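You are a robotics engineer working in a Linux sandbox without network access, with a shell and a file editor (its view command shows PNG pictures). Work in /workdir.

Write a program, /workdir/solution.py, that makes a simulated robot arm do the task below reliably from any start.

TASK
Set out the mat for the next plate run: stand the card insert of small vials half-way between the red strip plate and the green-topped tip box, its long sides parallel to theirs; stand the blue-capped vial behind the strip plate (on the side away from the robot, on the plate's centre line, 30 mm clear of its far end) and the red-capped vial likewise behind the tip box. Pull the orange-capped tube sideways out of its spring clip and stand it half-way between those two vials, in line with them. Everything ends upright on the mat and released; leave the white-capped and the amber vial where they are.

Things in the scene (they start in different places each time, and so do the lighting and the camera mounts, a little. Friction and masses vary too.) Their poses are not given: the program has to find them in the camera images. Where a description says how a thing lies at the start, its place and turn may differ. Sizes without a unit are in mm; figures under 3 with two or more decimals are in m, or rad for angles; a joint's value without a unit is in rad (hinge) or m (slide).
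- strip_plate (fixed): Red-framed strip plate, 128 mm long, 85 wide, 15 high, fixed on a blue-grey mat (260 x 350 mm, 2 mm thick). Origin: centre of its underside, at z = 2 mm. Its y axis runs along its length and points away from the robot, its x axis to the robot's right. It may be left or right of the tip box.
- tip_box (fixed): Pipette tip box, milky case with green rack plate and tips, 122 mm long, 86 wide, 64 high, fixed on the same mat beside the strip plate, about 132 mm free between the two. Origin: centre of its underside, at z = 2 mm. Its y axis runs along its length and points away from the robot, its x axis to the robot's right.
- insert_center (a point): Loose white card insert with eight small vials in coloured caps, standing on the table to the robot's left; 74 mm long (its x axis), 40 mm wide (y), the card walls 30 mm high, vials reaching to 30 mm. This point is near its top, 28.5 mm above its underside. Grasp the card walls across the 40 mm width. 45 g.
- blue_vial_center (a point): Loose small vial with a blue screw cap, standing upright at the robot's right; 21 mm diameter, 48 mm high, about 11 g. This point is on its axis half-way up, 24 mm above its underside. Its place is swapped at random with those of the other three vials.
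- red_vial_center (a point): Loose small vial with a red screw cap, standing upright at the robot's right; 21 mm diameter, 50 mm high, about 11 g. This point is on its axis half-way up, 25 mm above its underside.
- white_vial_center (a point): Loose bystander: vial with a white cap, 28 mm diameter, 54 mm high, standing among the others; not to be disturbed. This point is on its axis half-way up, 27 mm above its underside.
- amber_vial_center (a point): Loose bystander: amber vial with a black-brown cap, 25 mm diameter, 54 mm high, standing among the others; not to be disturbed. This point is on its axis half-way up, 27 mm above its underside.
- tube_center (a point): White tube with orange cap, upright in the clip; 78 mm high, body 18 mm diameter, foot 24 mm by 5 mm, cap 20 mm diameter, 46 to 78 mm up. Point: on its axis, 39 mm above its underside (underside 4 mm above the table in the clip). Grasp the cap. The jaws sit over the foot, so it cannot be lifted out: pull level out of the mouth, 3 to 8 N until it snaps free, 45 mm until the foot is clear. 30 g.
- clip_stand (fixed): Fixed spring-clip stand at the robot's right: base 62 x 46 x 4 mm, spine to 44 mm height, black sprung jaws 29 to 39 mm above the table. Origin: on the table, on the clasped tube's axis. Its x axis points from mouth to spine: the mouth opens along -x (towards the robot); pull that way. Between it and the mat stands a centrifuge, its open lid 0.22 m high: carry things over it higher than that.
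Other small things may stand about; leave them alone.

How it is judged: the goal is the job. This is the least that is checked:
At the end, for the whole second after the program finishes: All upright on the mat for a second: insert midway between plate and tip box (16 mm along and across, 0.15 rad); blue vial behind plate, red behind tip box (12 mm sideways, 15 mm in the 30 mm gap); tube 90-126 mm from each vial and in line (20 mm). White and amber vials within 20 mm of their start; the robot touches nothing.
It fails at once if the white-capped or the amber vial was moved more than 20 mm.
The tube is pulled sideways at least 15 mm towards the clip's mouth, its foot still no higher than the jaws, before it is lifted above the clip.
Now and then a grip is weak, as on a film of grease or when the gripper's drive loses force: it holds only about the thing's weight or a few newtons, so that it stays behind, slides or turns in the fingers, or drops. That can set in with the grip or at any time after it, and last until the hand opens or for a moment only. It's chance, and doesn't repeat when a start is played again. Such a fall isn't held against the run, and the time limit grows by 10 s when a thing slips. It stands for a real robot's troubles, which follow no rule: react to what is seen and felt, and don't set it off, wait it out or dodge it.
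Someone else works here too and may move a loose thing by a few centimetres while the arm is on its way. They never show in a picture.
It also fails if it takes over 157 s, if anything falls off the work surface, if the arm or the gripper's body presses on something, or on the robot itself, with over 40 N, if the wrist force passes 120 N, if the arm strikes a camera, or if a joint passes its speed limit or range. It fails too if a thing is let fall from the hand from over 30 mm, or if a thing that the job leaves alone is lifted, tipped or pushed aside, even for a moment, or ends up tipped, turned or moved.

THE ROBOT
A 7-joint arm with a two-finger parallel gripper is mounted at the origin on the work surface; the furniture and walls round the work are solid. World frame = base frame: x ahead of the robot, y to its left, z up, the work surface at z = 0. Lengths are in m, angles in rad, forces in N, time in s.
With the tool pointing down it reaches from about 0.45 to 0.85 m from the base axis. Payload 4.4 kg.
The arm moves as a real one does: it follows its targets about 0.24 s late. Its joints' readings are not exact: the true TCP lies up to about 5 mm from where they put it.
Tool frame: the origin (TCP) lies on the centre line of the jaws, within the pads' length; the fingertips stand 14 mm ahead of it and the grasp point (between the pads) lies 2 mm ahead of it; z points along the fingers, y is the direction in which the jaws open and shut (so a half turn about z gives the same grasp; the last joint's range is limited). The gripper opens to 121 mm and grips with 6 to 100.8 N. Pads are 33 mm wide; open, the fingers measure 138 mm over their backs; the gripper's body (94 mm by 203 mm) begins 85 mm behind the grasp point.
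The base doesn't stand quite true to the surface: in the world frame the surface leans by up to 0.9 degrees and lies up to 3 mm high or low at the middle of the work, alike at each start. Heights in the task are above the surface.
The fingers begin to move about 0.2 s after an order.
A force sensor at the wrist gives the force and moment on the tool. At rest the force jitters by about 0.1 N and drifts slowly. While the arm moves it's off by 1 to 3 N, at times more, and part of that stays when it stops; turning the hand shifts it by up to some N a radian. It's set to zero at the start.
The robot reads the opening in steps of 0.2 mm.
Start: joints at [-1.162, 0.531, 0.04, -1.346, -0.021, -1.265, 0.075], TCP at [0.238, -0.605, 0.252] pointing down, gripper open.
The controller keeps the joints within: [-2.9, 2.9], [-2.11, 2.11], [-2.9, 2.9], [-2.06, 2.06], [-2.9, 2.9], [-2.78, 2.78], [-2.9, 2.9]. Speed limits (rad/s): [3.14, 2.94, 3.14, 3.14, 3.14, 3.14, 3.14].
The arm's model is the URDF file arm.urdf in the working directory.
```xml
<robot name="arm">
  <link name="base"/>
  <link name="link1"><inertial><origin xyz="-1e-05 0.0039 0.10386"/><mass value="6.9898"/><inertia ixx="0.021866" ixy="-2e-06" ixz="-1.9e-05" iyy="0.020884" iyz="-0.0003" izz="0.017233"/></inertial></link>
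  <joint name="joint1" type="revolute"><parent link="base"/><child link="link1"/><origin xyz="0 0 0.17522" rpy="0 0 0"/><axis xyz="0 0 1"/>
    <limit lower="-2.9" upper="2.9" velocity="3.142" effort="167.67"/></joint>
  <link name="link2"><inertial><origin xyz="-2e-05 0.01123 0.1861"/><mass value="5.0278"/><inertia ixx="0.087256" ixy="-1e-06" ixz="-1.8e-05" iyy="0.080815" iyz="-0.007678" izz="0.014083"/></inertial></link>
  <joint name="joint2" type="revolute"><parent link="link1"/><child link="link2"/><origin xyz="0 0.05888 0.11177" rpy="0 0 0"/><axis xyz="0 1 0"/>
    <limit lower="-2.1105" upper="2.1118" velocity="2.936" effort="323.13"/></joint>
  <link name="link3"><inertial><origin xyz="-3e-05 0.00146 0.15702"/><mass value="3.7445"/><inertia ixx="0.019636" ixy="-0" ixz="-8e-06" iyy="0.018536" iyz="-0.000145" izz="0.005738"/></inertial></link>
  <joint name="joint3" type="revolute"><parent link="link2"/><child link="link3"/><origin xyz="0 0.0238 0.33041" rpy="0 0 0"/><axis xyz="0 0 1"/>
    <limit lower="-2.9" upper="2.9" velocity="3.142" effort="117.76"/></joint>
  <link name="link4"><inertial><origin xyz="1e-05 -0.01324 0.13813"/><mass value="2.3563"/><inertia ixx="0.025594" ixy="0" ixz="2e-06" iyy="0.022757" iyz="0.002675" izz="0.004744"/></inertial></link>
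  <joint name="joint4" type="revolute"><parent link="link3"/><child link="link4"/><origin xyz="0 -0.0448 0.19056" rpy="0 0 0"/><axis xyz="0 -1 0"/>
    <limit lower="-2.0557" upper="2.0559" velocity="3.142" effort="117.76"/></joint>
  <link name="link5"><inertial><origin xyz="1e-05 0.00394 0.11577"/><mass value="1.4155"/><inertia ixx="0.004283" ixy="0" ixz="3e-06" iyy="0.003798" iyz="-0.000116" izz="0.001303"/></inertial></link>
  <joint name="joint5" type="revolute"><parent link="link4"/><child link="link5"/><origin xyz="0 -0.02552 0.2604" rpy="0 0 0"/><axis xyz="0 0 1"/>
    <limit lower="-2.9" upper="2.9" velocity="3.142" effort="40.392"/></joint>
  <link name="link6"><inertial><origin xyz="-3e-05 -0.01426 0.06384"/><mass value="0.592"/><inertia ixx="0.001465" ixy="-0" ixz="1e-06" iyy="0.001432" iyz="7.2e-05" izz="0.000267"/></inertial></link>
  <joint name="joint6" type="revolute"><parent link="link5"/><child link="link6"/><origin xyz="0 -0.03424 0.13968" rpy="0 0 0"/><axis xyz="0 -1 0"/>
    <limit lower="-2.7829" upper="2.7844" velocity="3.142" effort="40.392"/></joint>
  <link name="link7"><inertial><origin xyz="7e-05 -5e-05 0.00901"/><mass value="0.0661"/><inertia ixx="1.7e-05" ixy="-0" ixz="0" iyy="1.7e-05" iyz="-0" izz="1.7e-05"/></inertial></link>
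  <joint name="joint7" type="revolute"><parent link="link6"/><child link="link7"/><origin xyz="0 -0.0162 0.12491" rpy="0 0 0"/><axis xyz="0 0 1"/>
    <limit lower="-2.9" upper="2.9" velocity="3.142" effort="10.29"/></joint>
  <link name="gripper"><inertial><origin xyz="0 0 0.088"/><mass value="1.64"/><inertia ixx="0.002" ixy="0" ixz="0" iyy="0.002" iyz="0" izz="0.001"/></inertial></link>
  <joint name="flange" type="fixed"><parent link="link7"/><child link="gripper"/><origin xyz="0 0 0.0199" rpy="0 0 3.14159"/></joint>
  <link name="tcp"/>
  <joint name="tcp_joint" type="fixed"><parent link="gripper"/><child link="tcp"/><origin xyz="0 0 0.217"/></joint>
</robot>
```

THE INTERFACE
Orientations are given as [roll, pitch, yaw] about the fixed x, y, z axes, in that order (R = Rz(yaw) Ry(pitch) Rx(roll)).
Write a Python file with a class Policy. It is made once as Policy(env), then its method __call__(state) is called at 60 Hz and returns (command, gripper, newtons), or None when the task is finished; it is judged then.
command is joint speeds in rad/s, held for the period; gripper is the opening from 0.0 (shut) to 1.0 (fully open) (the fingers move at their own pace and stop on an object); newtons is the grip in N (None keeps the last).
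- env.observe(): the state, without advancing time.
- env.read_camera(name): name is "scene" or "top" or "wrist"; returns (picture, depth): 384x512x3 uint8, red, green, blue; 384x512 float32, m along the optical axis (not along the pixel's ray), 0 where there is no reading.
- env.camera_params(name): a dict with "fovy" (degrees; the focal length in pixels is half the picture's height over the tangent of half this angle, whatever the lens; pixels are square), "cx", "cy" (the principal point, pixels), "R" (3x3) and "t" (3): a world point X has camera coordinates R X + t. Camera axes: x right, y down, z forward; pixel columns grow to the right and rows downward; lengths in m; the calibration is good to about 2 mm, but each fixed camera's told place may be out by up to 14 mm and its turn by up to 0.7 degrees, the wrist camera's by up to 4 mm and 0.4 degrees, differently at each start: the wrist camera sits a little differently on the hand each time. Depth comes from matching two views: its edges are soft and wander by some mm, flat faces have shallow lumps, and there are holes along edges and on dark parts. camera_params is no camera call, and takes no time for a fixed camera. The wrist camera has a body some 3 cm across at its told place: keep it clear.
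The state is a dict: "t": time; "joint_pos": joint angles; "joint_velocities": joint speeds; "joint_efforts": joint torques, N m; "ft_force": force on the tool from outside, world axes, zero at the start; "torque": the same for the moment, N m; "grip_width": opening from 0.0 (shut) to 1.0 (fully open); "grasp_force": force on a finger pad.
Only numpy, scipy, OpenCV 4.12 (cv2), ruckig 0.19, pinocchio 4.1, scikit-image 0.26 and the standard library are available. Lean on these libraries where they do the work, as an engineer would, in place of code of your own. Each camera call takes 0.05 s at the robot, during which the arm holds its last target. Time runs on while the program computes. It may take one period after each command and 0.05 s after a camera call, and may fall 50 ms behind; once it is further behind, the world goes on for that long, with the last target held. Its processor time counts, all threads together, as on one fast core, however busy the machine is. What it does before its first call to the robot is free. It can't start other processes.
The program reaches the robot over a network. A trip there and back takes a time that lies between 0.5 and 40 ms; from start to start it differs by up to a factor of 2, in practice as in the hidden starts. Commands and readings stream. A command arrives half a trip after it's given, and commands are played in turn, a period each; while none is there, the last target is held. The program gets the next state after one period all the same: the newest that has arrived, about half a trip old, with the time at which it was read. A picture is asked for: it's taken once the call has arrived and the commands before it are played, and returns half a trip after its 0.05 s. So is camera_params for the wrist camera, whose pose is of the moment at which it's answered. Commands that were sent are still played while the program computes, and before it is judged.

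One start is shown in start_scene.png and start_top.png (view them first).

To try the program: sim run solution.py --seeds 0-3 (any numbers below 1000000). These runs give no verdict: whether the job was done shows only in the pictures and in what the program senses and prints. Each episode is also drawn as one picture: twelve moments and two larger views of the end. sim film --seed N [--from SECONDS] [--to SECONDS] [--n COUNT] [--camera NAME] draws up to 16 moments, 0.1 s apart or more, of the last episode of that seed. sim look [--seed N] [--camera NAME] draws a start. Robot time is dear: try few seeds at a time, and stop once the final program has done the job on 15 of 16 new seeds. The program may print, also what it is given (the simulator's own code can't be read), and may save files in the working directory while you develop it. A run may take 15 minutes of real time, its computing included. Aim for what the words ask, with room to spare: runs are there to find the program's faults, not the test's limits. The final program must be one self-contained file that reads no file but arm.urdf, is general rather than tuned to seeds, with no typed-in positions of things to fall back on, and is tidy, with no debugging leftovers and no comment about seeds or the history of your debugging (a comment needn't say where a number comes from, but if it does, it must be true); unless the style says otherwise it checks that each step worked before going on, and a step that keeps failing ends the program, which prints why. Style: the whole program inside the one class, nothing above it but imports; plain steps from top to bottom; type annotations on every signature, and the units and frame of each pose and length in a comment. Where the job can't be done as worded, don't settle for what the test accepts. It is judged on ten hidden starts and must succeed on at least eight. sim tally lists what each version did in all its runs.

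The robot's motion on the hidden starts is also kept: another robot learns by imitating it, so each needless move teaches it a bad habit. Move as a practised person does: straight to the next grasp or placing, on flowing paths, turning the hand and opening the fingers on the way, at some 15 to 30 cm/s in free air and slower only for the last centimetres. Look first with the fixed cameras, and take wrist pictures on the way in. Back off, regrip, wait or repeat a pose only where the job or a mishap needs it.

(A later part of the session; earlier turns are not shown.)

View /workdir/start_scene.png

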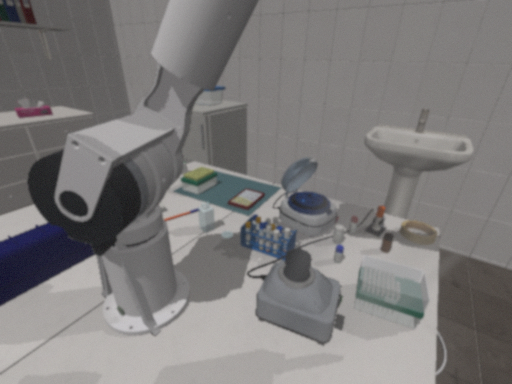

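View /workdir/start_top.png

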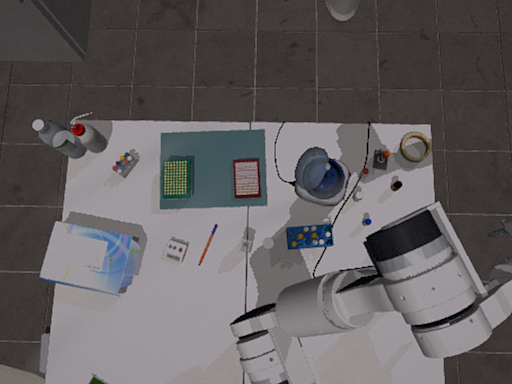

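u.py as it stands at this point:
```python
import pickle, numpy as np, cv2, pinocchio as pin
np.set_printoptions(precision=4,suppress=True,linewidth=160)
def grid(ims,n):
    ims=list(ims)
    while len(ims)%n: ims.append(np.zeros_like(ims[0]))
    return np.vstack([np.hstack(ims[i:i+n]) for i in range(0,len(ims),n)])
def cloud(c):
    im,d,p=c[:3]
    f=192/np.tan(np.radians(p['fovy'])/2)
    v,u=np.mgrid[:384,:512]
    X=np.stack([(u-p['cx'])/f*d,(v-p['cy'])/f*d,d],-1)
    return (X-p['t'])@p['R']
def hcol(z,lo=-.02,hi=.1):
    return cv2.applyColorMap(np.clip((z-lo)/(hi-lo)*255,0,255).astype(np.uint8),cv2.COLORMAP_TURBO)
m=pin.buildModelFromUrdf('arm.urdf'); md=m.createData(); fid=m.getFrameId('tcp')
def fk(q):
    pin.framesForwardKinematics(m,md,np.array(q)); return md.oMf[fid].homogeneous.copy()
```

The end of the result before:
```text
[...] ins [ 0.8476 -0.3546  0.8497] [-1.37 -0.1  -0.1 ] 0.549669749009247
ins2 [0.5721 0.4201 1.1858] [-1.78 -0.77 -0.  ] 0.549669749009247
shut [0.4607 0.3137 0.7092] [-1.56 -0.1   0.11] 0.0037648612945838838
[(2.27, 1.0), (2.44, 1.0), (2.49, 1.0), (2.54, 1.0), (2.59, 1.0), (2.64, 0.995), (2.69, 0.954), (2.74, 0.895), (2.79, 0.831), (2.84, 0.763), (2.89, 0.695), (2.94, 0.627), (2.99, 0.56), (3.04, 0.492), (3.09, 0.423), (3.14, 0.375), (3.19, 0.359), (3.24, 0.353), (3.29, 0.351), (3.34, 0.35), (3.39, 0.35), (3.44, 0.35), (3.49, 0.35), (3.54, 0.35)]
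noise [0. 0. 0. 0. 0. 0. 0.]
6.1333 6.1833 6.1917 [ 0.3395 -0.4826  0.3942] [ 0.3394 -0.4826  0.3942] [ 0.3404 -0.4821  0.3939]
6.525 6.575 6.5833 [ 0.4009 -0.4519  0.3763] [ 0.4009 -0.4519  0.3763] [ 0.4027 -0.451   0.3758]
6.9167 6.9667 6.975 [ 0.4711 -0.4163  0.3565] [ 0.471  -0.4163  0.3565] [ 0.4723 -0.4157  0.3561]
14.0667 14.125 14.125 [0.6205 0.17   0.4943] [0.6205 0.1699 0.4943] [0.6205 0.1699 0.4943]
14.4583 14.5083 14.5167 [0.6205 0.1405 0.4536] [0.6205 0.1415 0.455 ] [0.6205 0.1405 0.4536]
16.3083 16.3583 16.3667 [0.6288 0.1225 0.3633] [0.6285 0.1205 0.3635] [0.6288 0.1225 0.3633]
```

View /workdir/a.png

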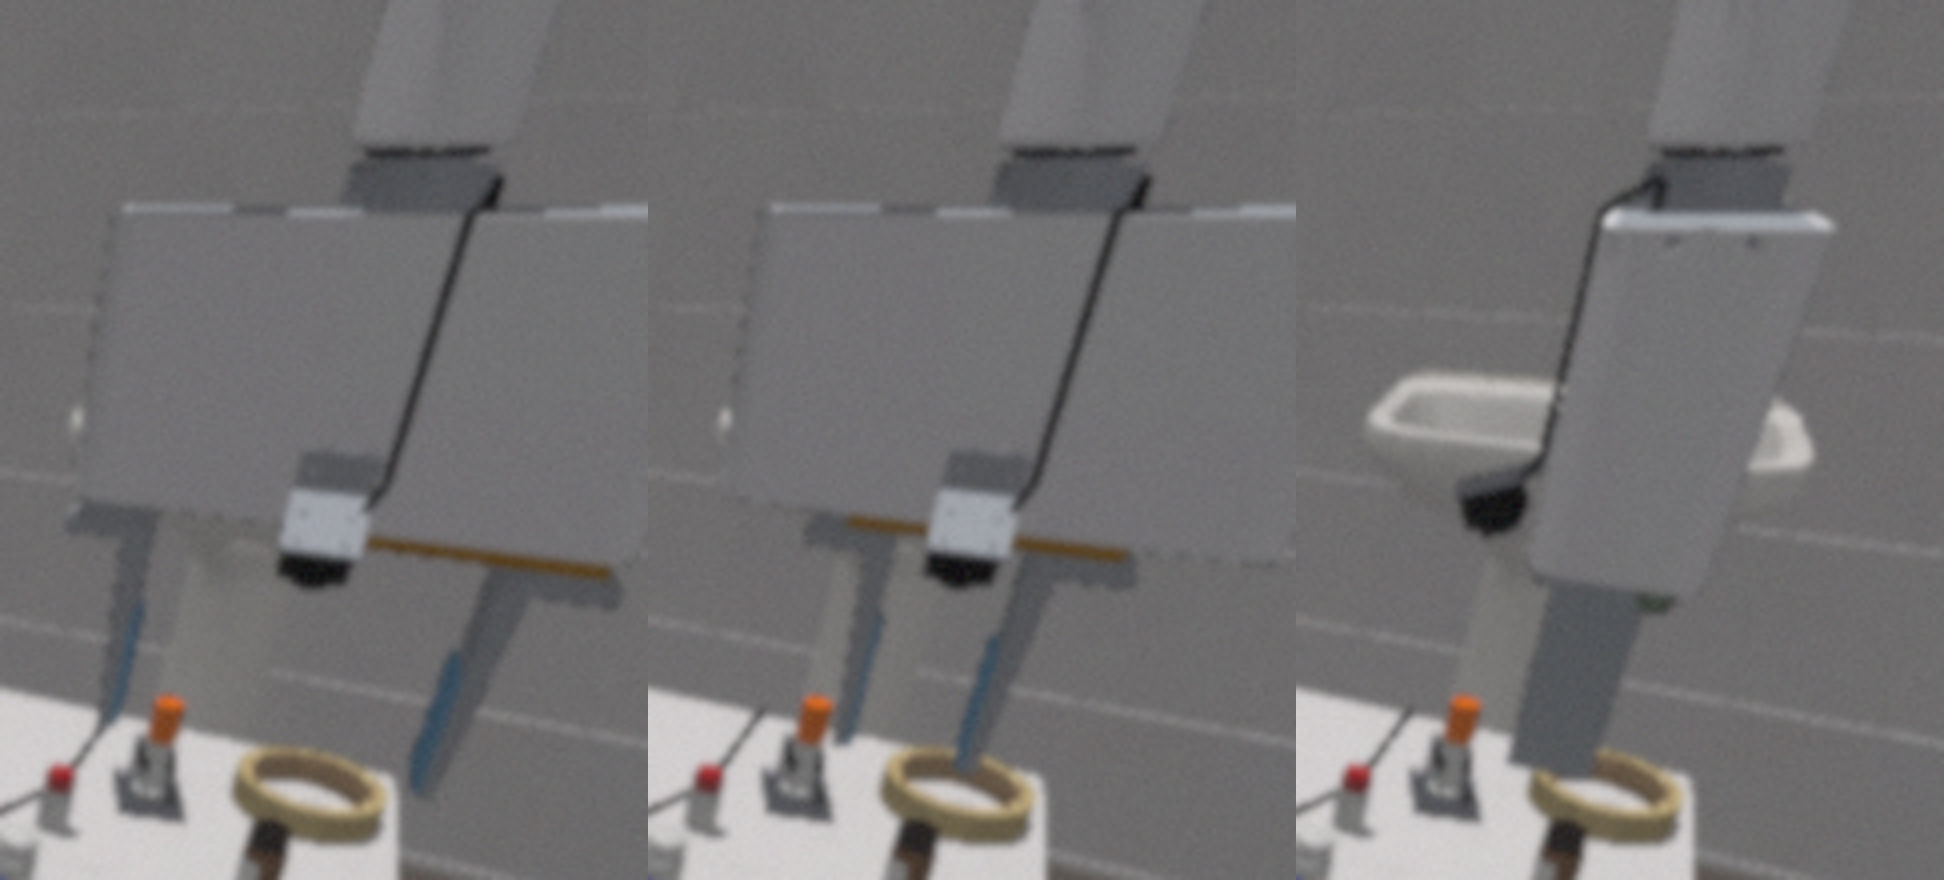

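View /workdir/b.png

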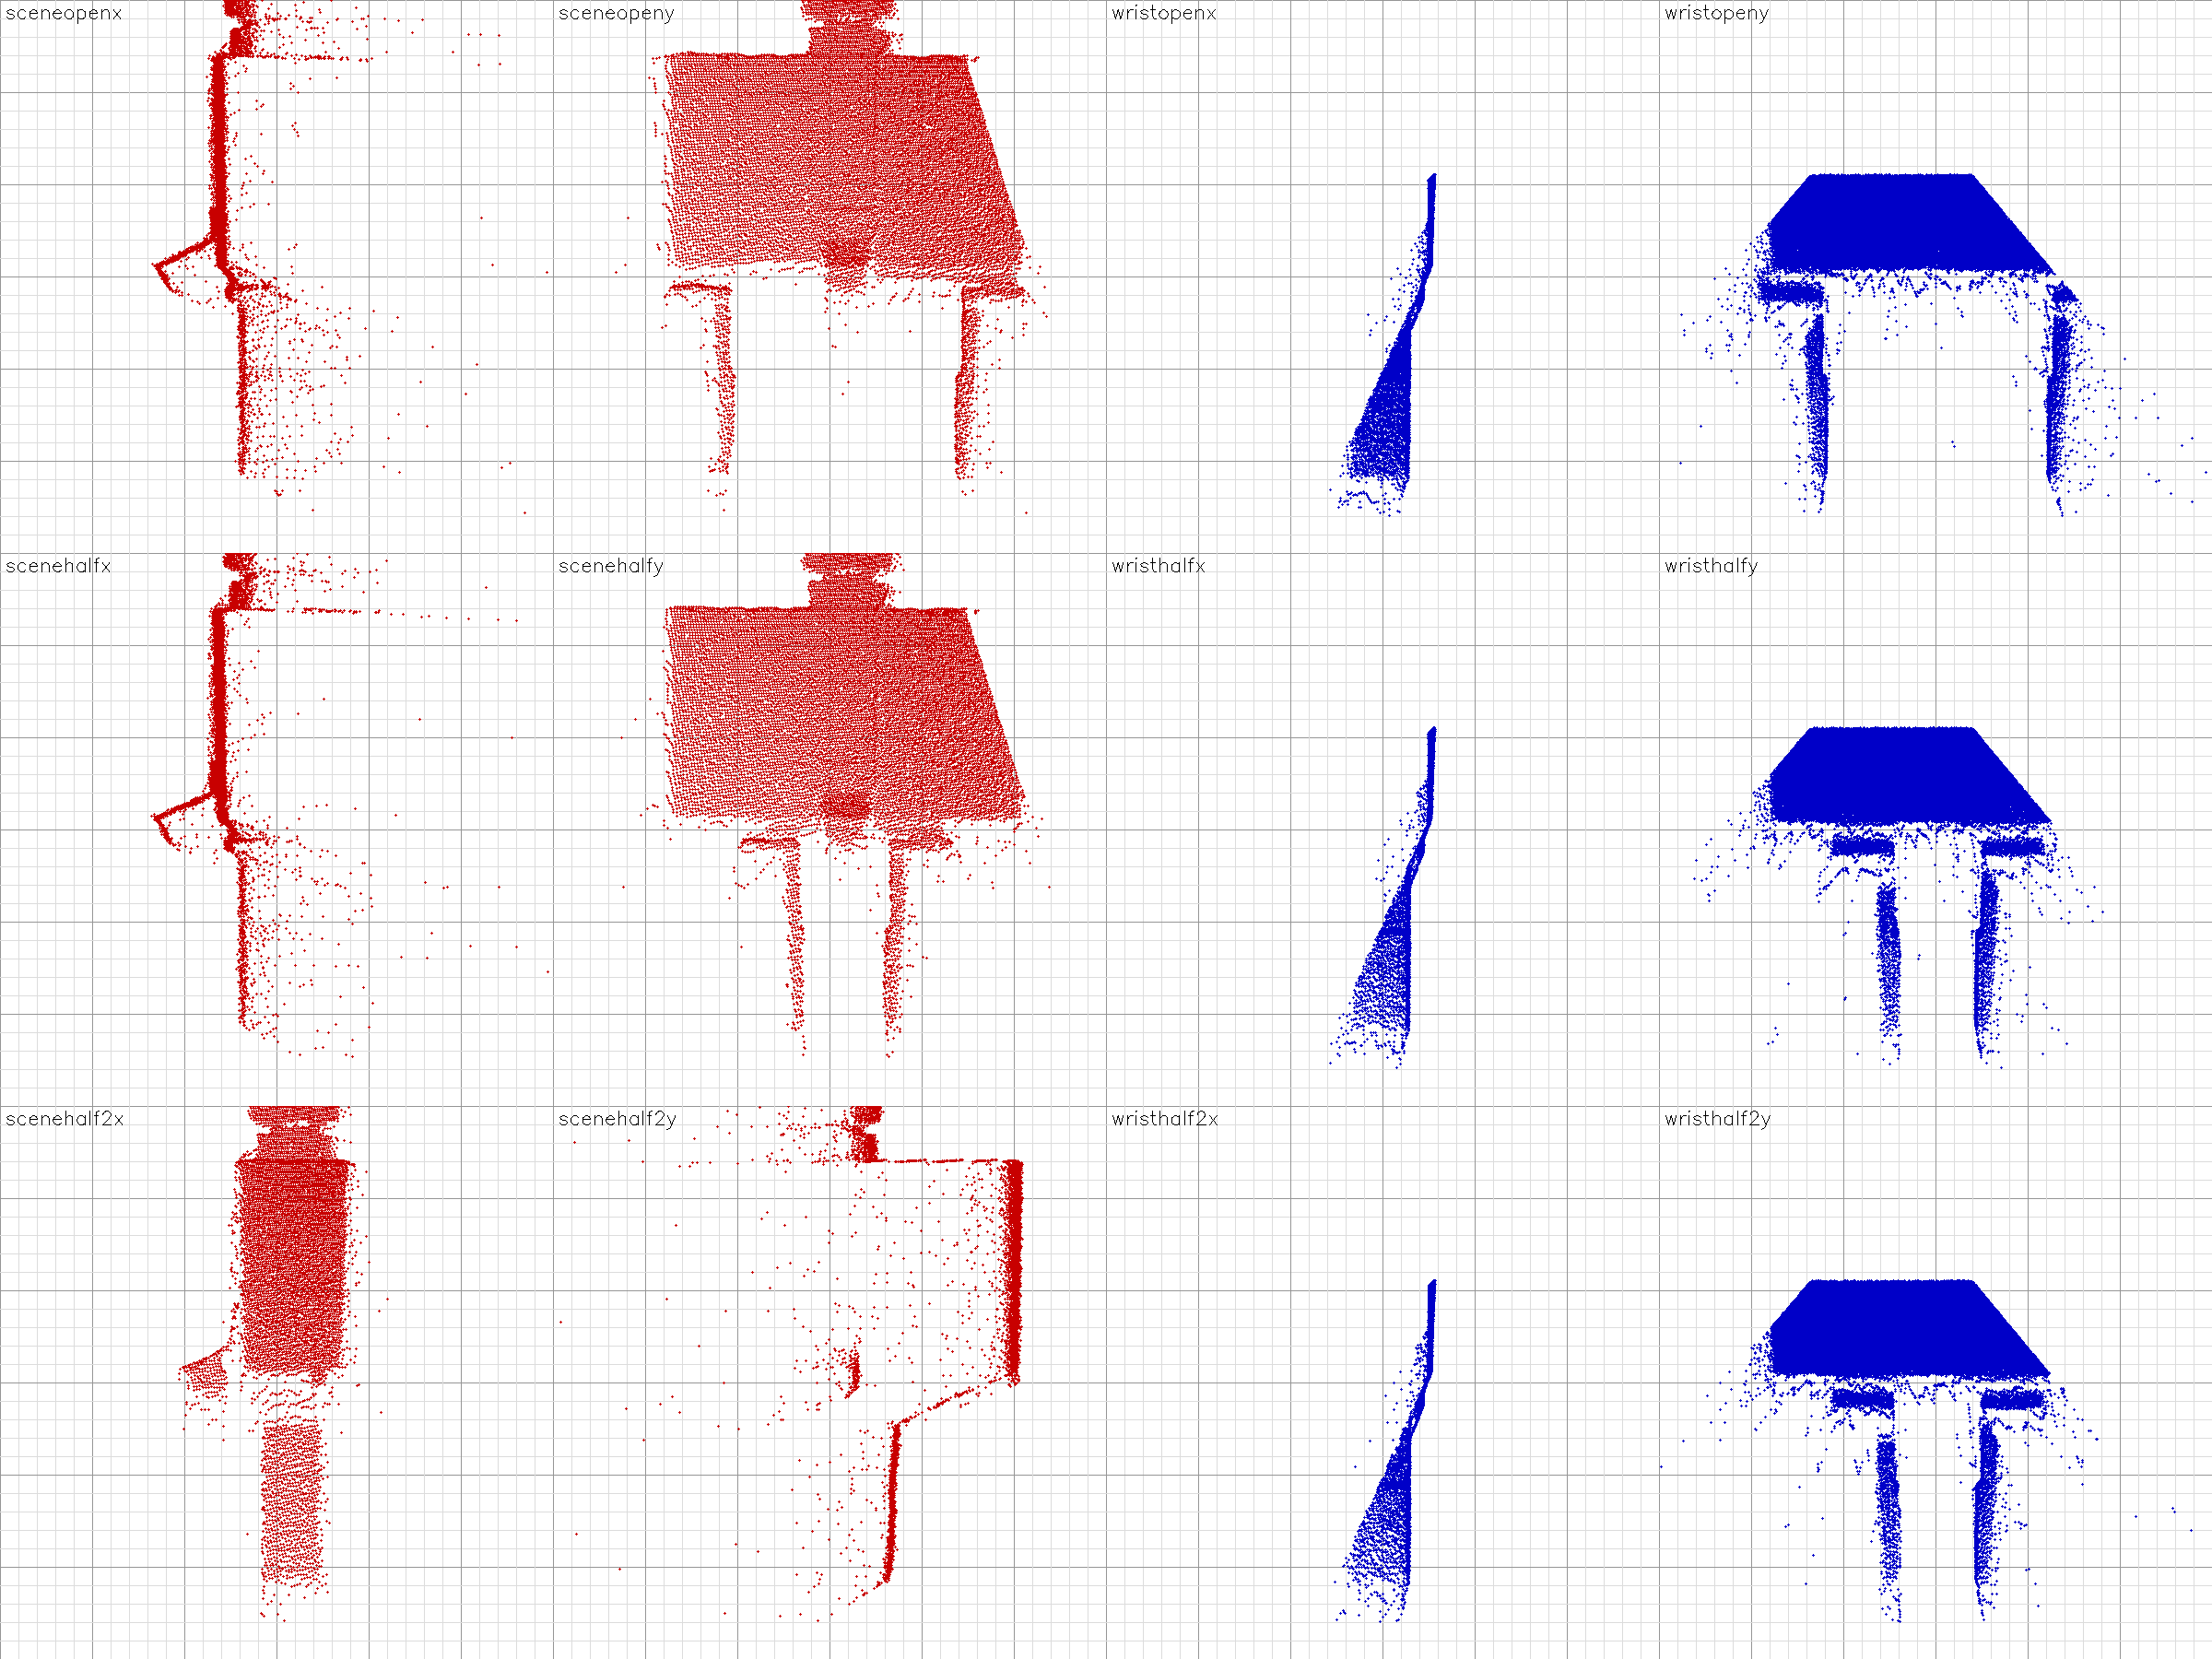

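```bash
cd /workdir; cat > v.py <<'E'
from u import *
log,pics=pickle.load(open('data/ex.pkl','rb'))
S=[l[0] for l in log]+[p['o1'] for p in pics]; S.sort(key=lambda s:s['t'])
t=np.array([s['t'] for s in S]); q=np.array([s['joint_pos'] for s in S])
X=np.array([[-0.001,-0.9768,-0.2142,0.0701],[1.,-0.0009,-0.0005,-0.0233],[0.0003,-0.2142,0.9768,-0.1974],[0,0,0,1]])
def at(p,tt):
    C=fk([np.interp(tt,t,q[:,j]) for j in range(7)])@X; c=dict(p['c'][2]); c['R']=C[:3,:3].T; c['t']=-C[:3,:3].T@C[:3,3]; return p['c'][0],p['c'][1],c
for p in pics:
    if p['n']=='wrist' and 5<p['t0']<10:
        out=[]
        for dt in (0,.025,.05):
            c=at(p,p['o1']['t']-dt); W=cloud(c); h=cv2.cvtColor(c[0],cv2.COLOR_RGB2HSV)
            k=(h[...,0]>5)&(h[...,0]<18)&(h[...,1]>130)&(c[1]>0)&(W[...,2]>.07)&(W[...,2]<.1)
            out.append(W[k].mean(0))
        print(p['tag'],out)
for p in pics:
    if p['n']=='wrist':
        W=cloud(p['c']); k=(p['c'][1]>0)&(abs(W[...,2])<.012); Q=W[k]
        for i in range(4):
            A=np.c_[Q[:,0]-.5,Q[:,1],np.ones(len(Q))]; co=np.linalg.lstsq(A,Q[:,2],rcond=None)[0]; r=Q[:,2]-A@co; Q=Q[abs(r)<2*r.std()]
        print(p['tag'],co*1000,r.std()*1000,Q.mean(0))
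ims=[]
for i,(u,v) in {11:(220,150),12:(280,170),13:(200,210),19:(270,190),20:(270,190),16:(60,220)}.items():
    p=pics[i]; c=p['c']; W=cloud(c); h=hcol(W[...,2],-.01,.09); h[c[1]==0]=0
    sl=np.s_[v-60:v+60,u-60:u+60]
    ims+=[cv2.resize(x[sl],None,fx=4,fy=4,interpolation=0) for x in (c[0][...,::-1],h)]
cv2.imwrite('a.png',grid(ims,4))
ims=[]
for i in (0,3,5): ims.append(cv2.resize(pics[i]['c'][0][190:280,180:440,::-1],None,fx=6,fy=6,interpolation=0))
cv2.imwrite('b.png',grid(ims,1))
E
python3 v.py
```

View /workdir/a.png

View /workdir/b.png

```text
half2 [array([ 0.5536, -0.3705,  0.0798]), array([ 0.5536, -0.3704,  0.0798]), array([ 0.5536, -0.3704,  0.0798])]
mov [array([ 0.559 , -0.3678,  0.0789]), array([ 0.5563, -0.369 ,  0.0795]), array([ 0.5535, -0.3704,  0.0797])]
mov [array([ 0.5645, -0.3651,  0.0779]), array([ 0.5589, -0.368 ,  0.0789]), array([ 0.5534, -0.3706,  0.0801])]
mov [array([ 0.5623, -0.3661,  0.0789]), array([ 0.5582, -0.3684,  0.0797]), array([ 0.5541, -0.3706,  0.0807])]
vial [array([ 0.5553, -0.3703,  0.081 ]), array([ 0.5552, -0.3703,  0.081 ]), array([ 0.5552, -0.3704,  0.0811])]
clip [array([ 0.5572, -0.3716,  0.0808]), array([ 0.5572, -0.3716,  0.0809]), array([ 0.5572, -0.3716,  0.0809])]
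start [12.6354  9.7035  4.2777] 0.7921407896281776 [ 0.4409 -0.4568 -0.0009]
open [ 6.4234 11.2152  2.6917] 0.6850352506226365 [ 0.3679 -0.313  -0.0017]
half [ 6.5645 11.2497  2.708 ] 0.6884083121156037 [ 0.3632 -0.3099 -0.0017]
half2 [13.7555  6.8499  2.311 ] 0.6837767419182812 [ 0.3248 -0.4268 -0.003 ]
mov [13.9987  6.4764  0.7731] 0.6862972580637381 [ 0.3422 -0.4244 -0.0042]
mov [13.6261  6.5973 -1.0792] 0.6879679732924621 [ 0.4151 -0.4188 -0.005 ]
mov [13.5162  5.9372 -0.866 ] 0.6774717121907614 [ 0.4723 -0.3998 -0.0036]
vial [13.4845  5.4114  1.3118] 0.6658342313672367 [ 0.4638 -0.3964 -0.0013]
clip [13.3267  5.154   1.1453] 0.6323292993934595 [ 0.4853 -0.4199 -0.0012]
mat [6.2622 6.3996 1.5416] 1.0602481026689443 [0.562  0.2296 0.0034]
mov [ 6.8658  6.6822 -0.8521] 1.0748616572458816 [0.5624 0.2264 0.0011]
mov [ 5.3034  6.5202 -7.8074] 1.0876947030482769 [ 0.5716  0.189  -0.0062]
plate [0.5007 9.0334 2.3623] 1.02847429712591 [0.5932 0.0912 0.0032]
mov [2.7471 8.0963 0.7615] 1.0732807968644589 [0.5933 0.1473 0.0022]
box [2.1221 4.1669 3.004 ] 0.8601229715346238 [0.5956 0.2891 0.0044]
ins [8.7095 4.117  1.9929] 0.7791454938744619 [0.5688 0.4458 0.0044]
ins2 [9.0267 5.6993 1.1423] 0.6648575137508194 [0.5733 0.4617 0.0044]
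shut [9.3571 5.9107 1.1412] 0.6624601396938087 [0.5698 0.4622 0.0045]
```

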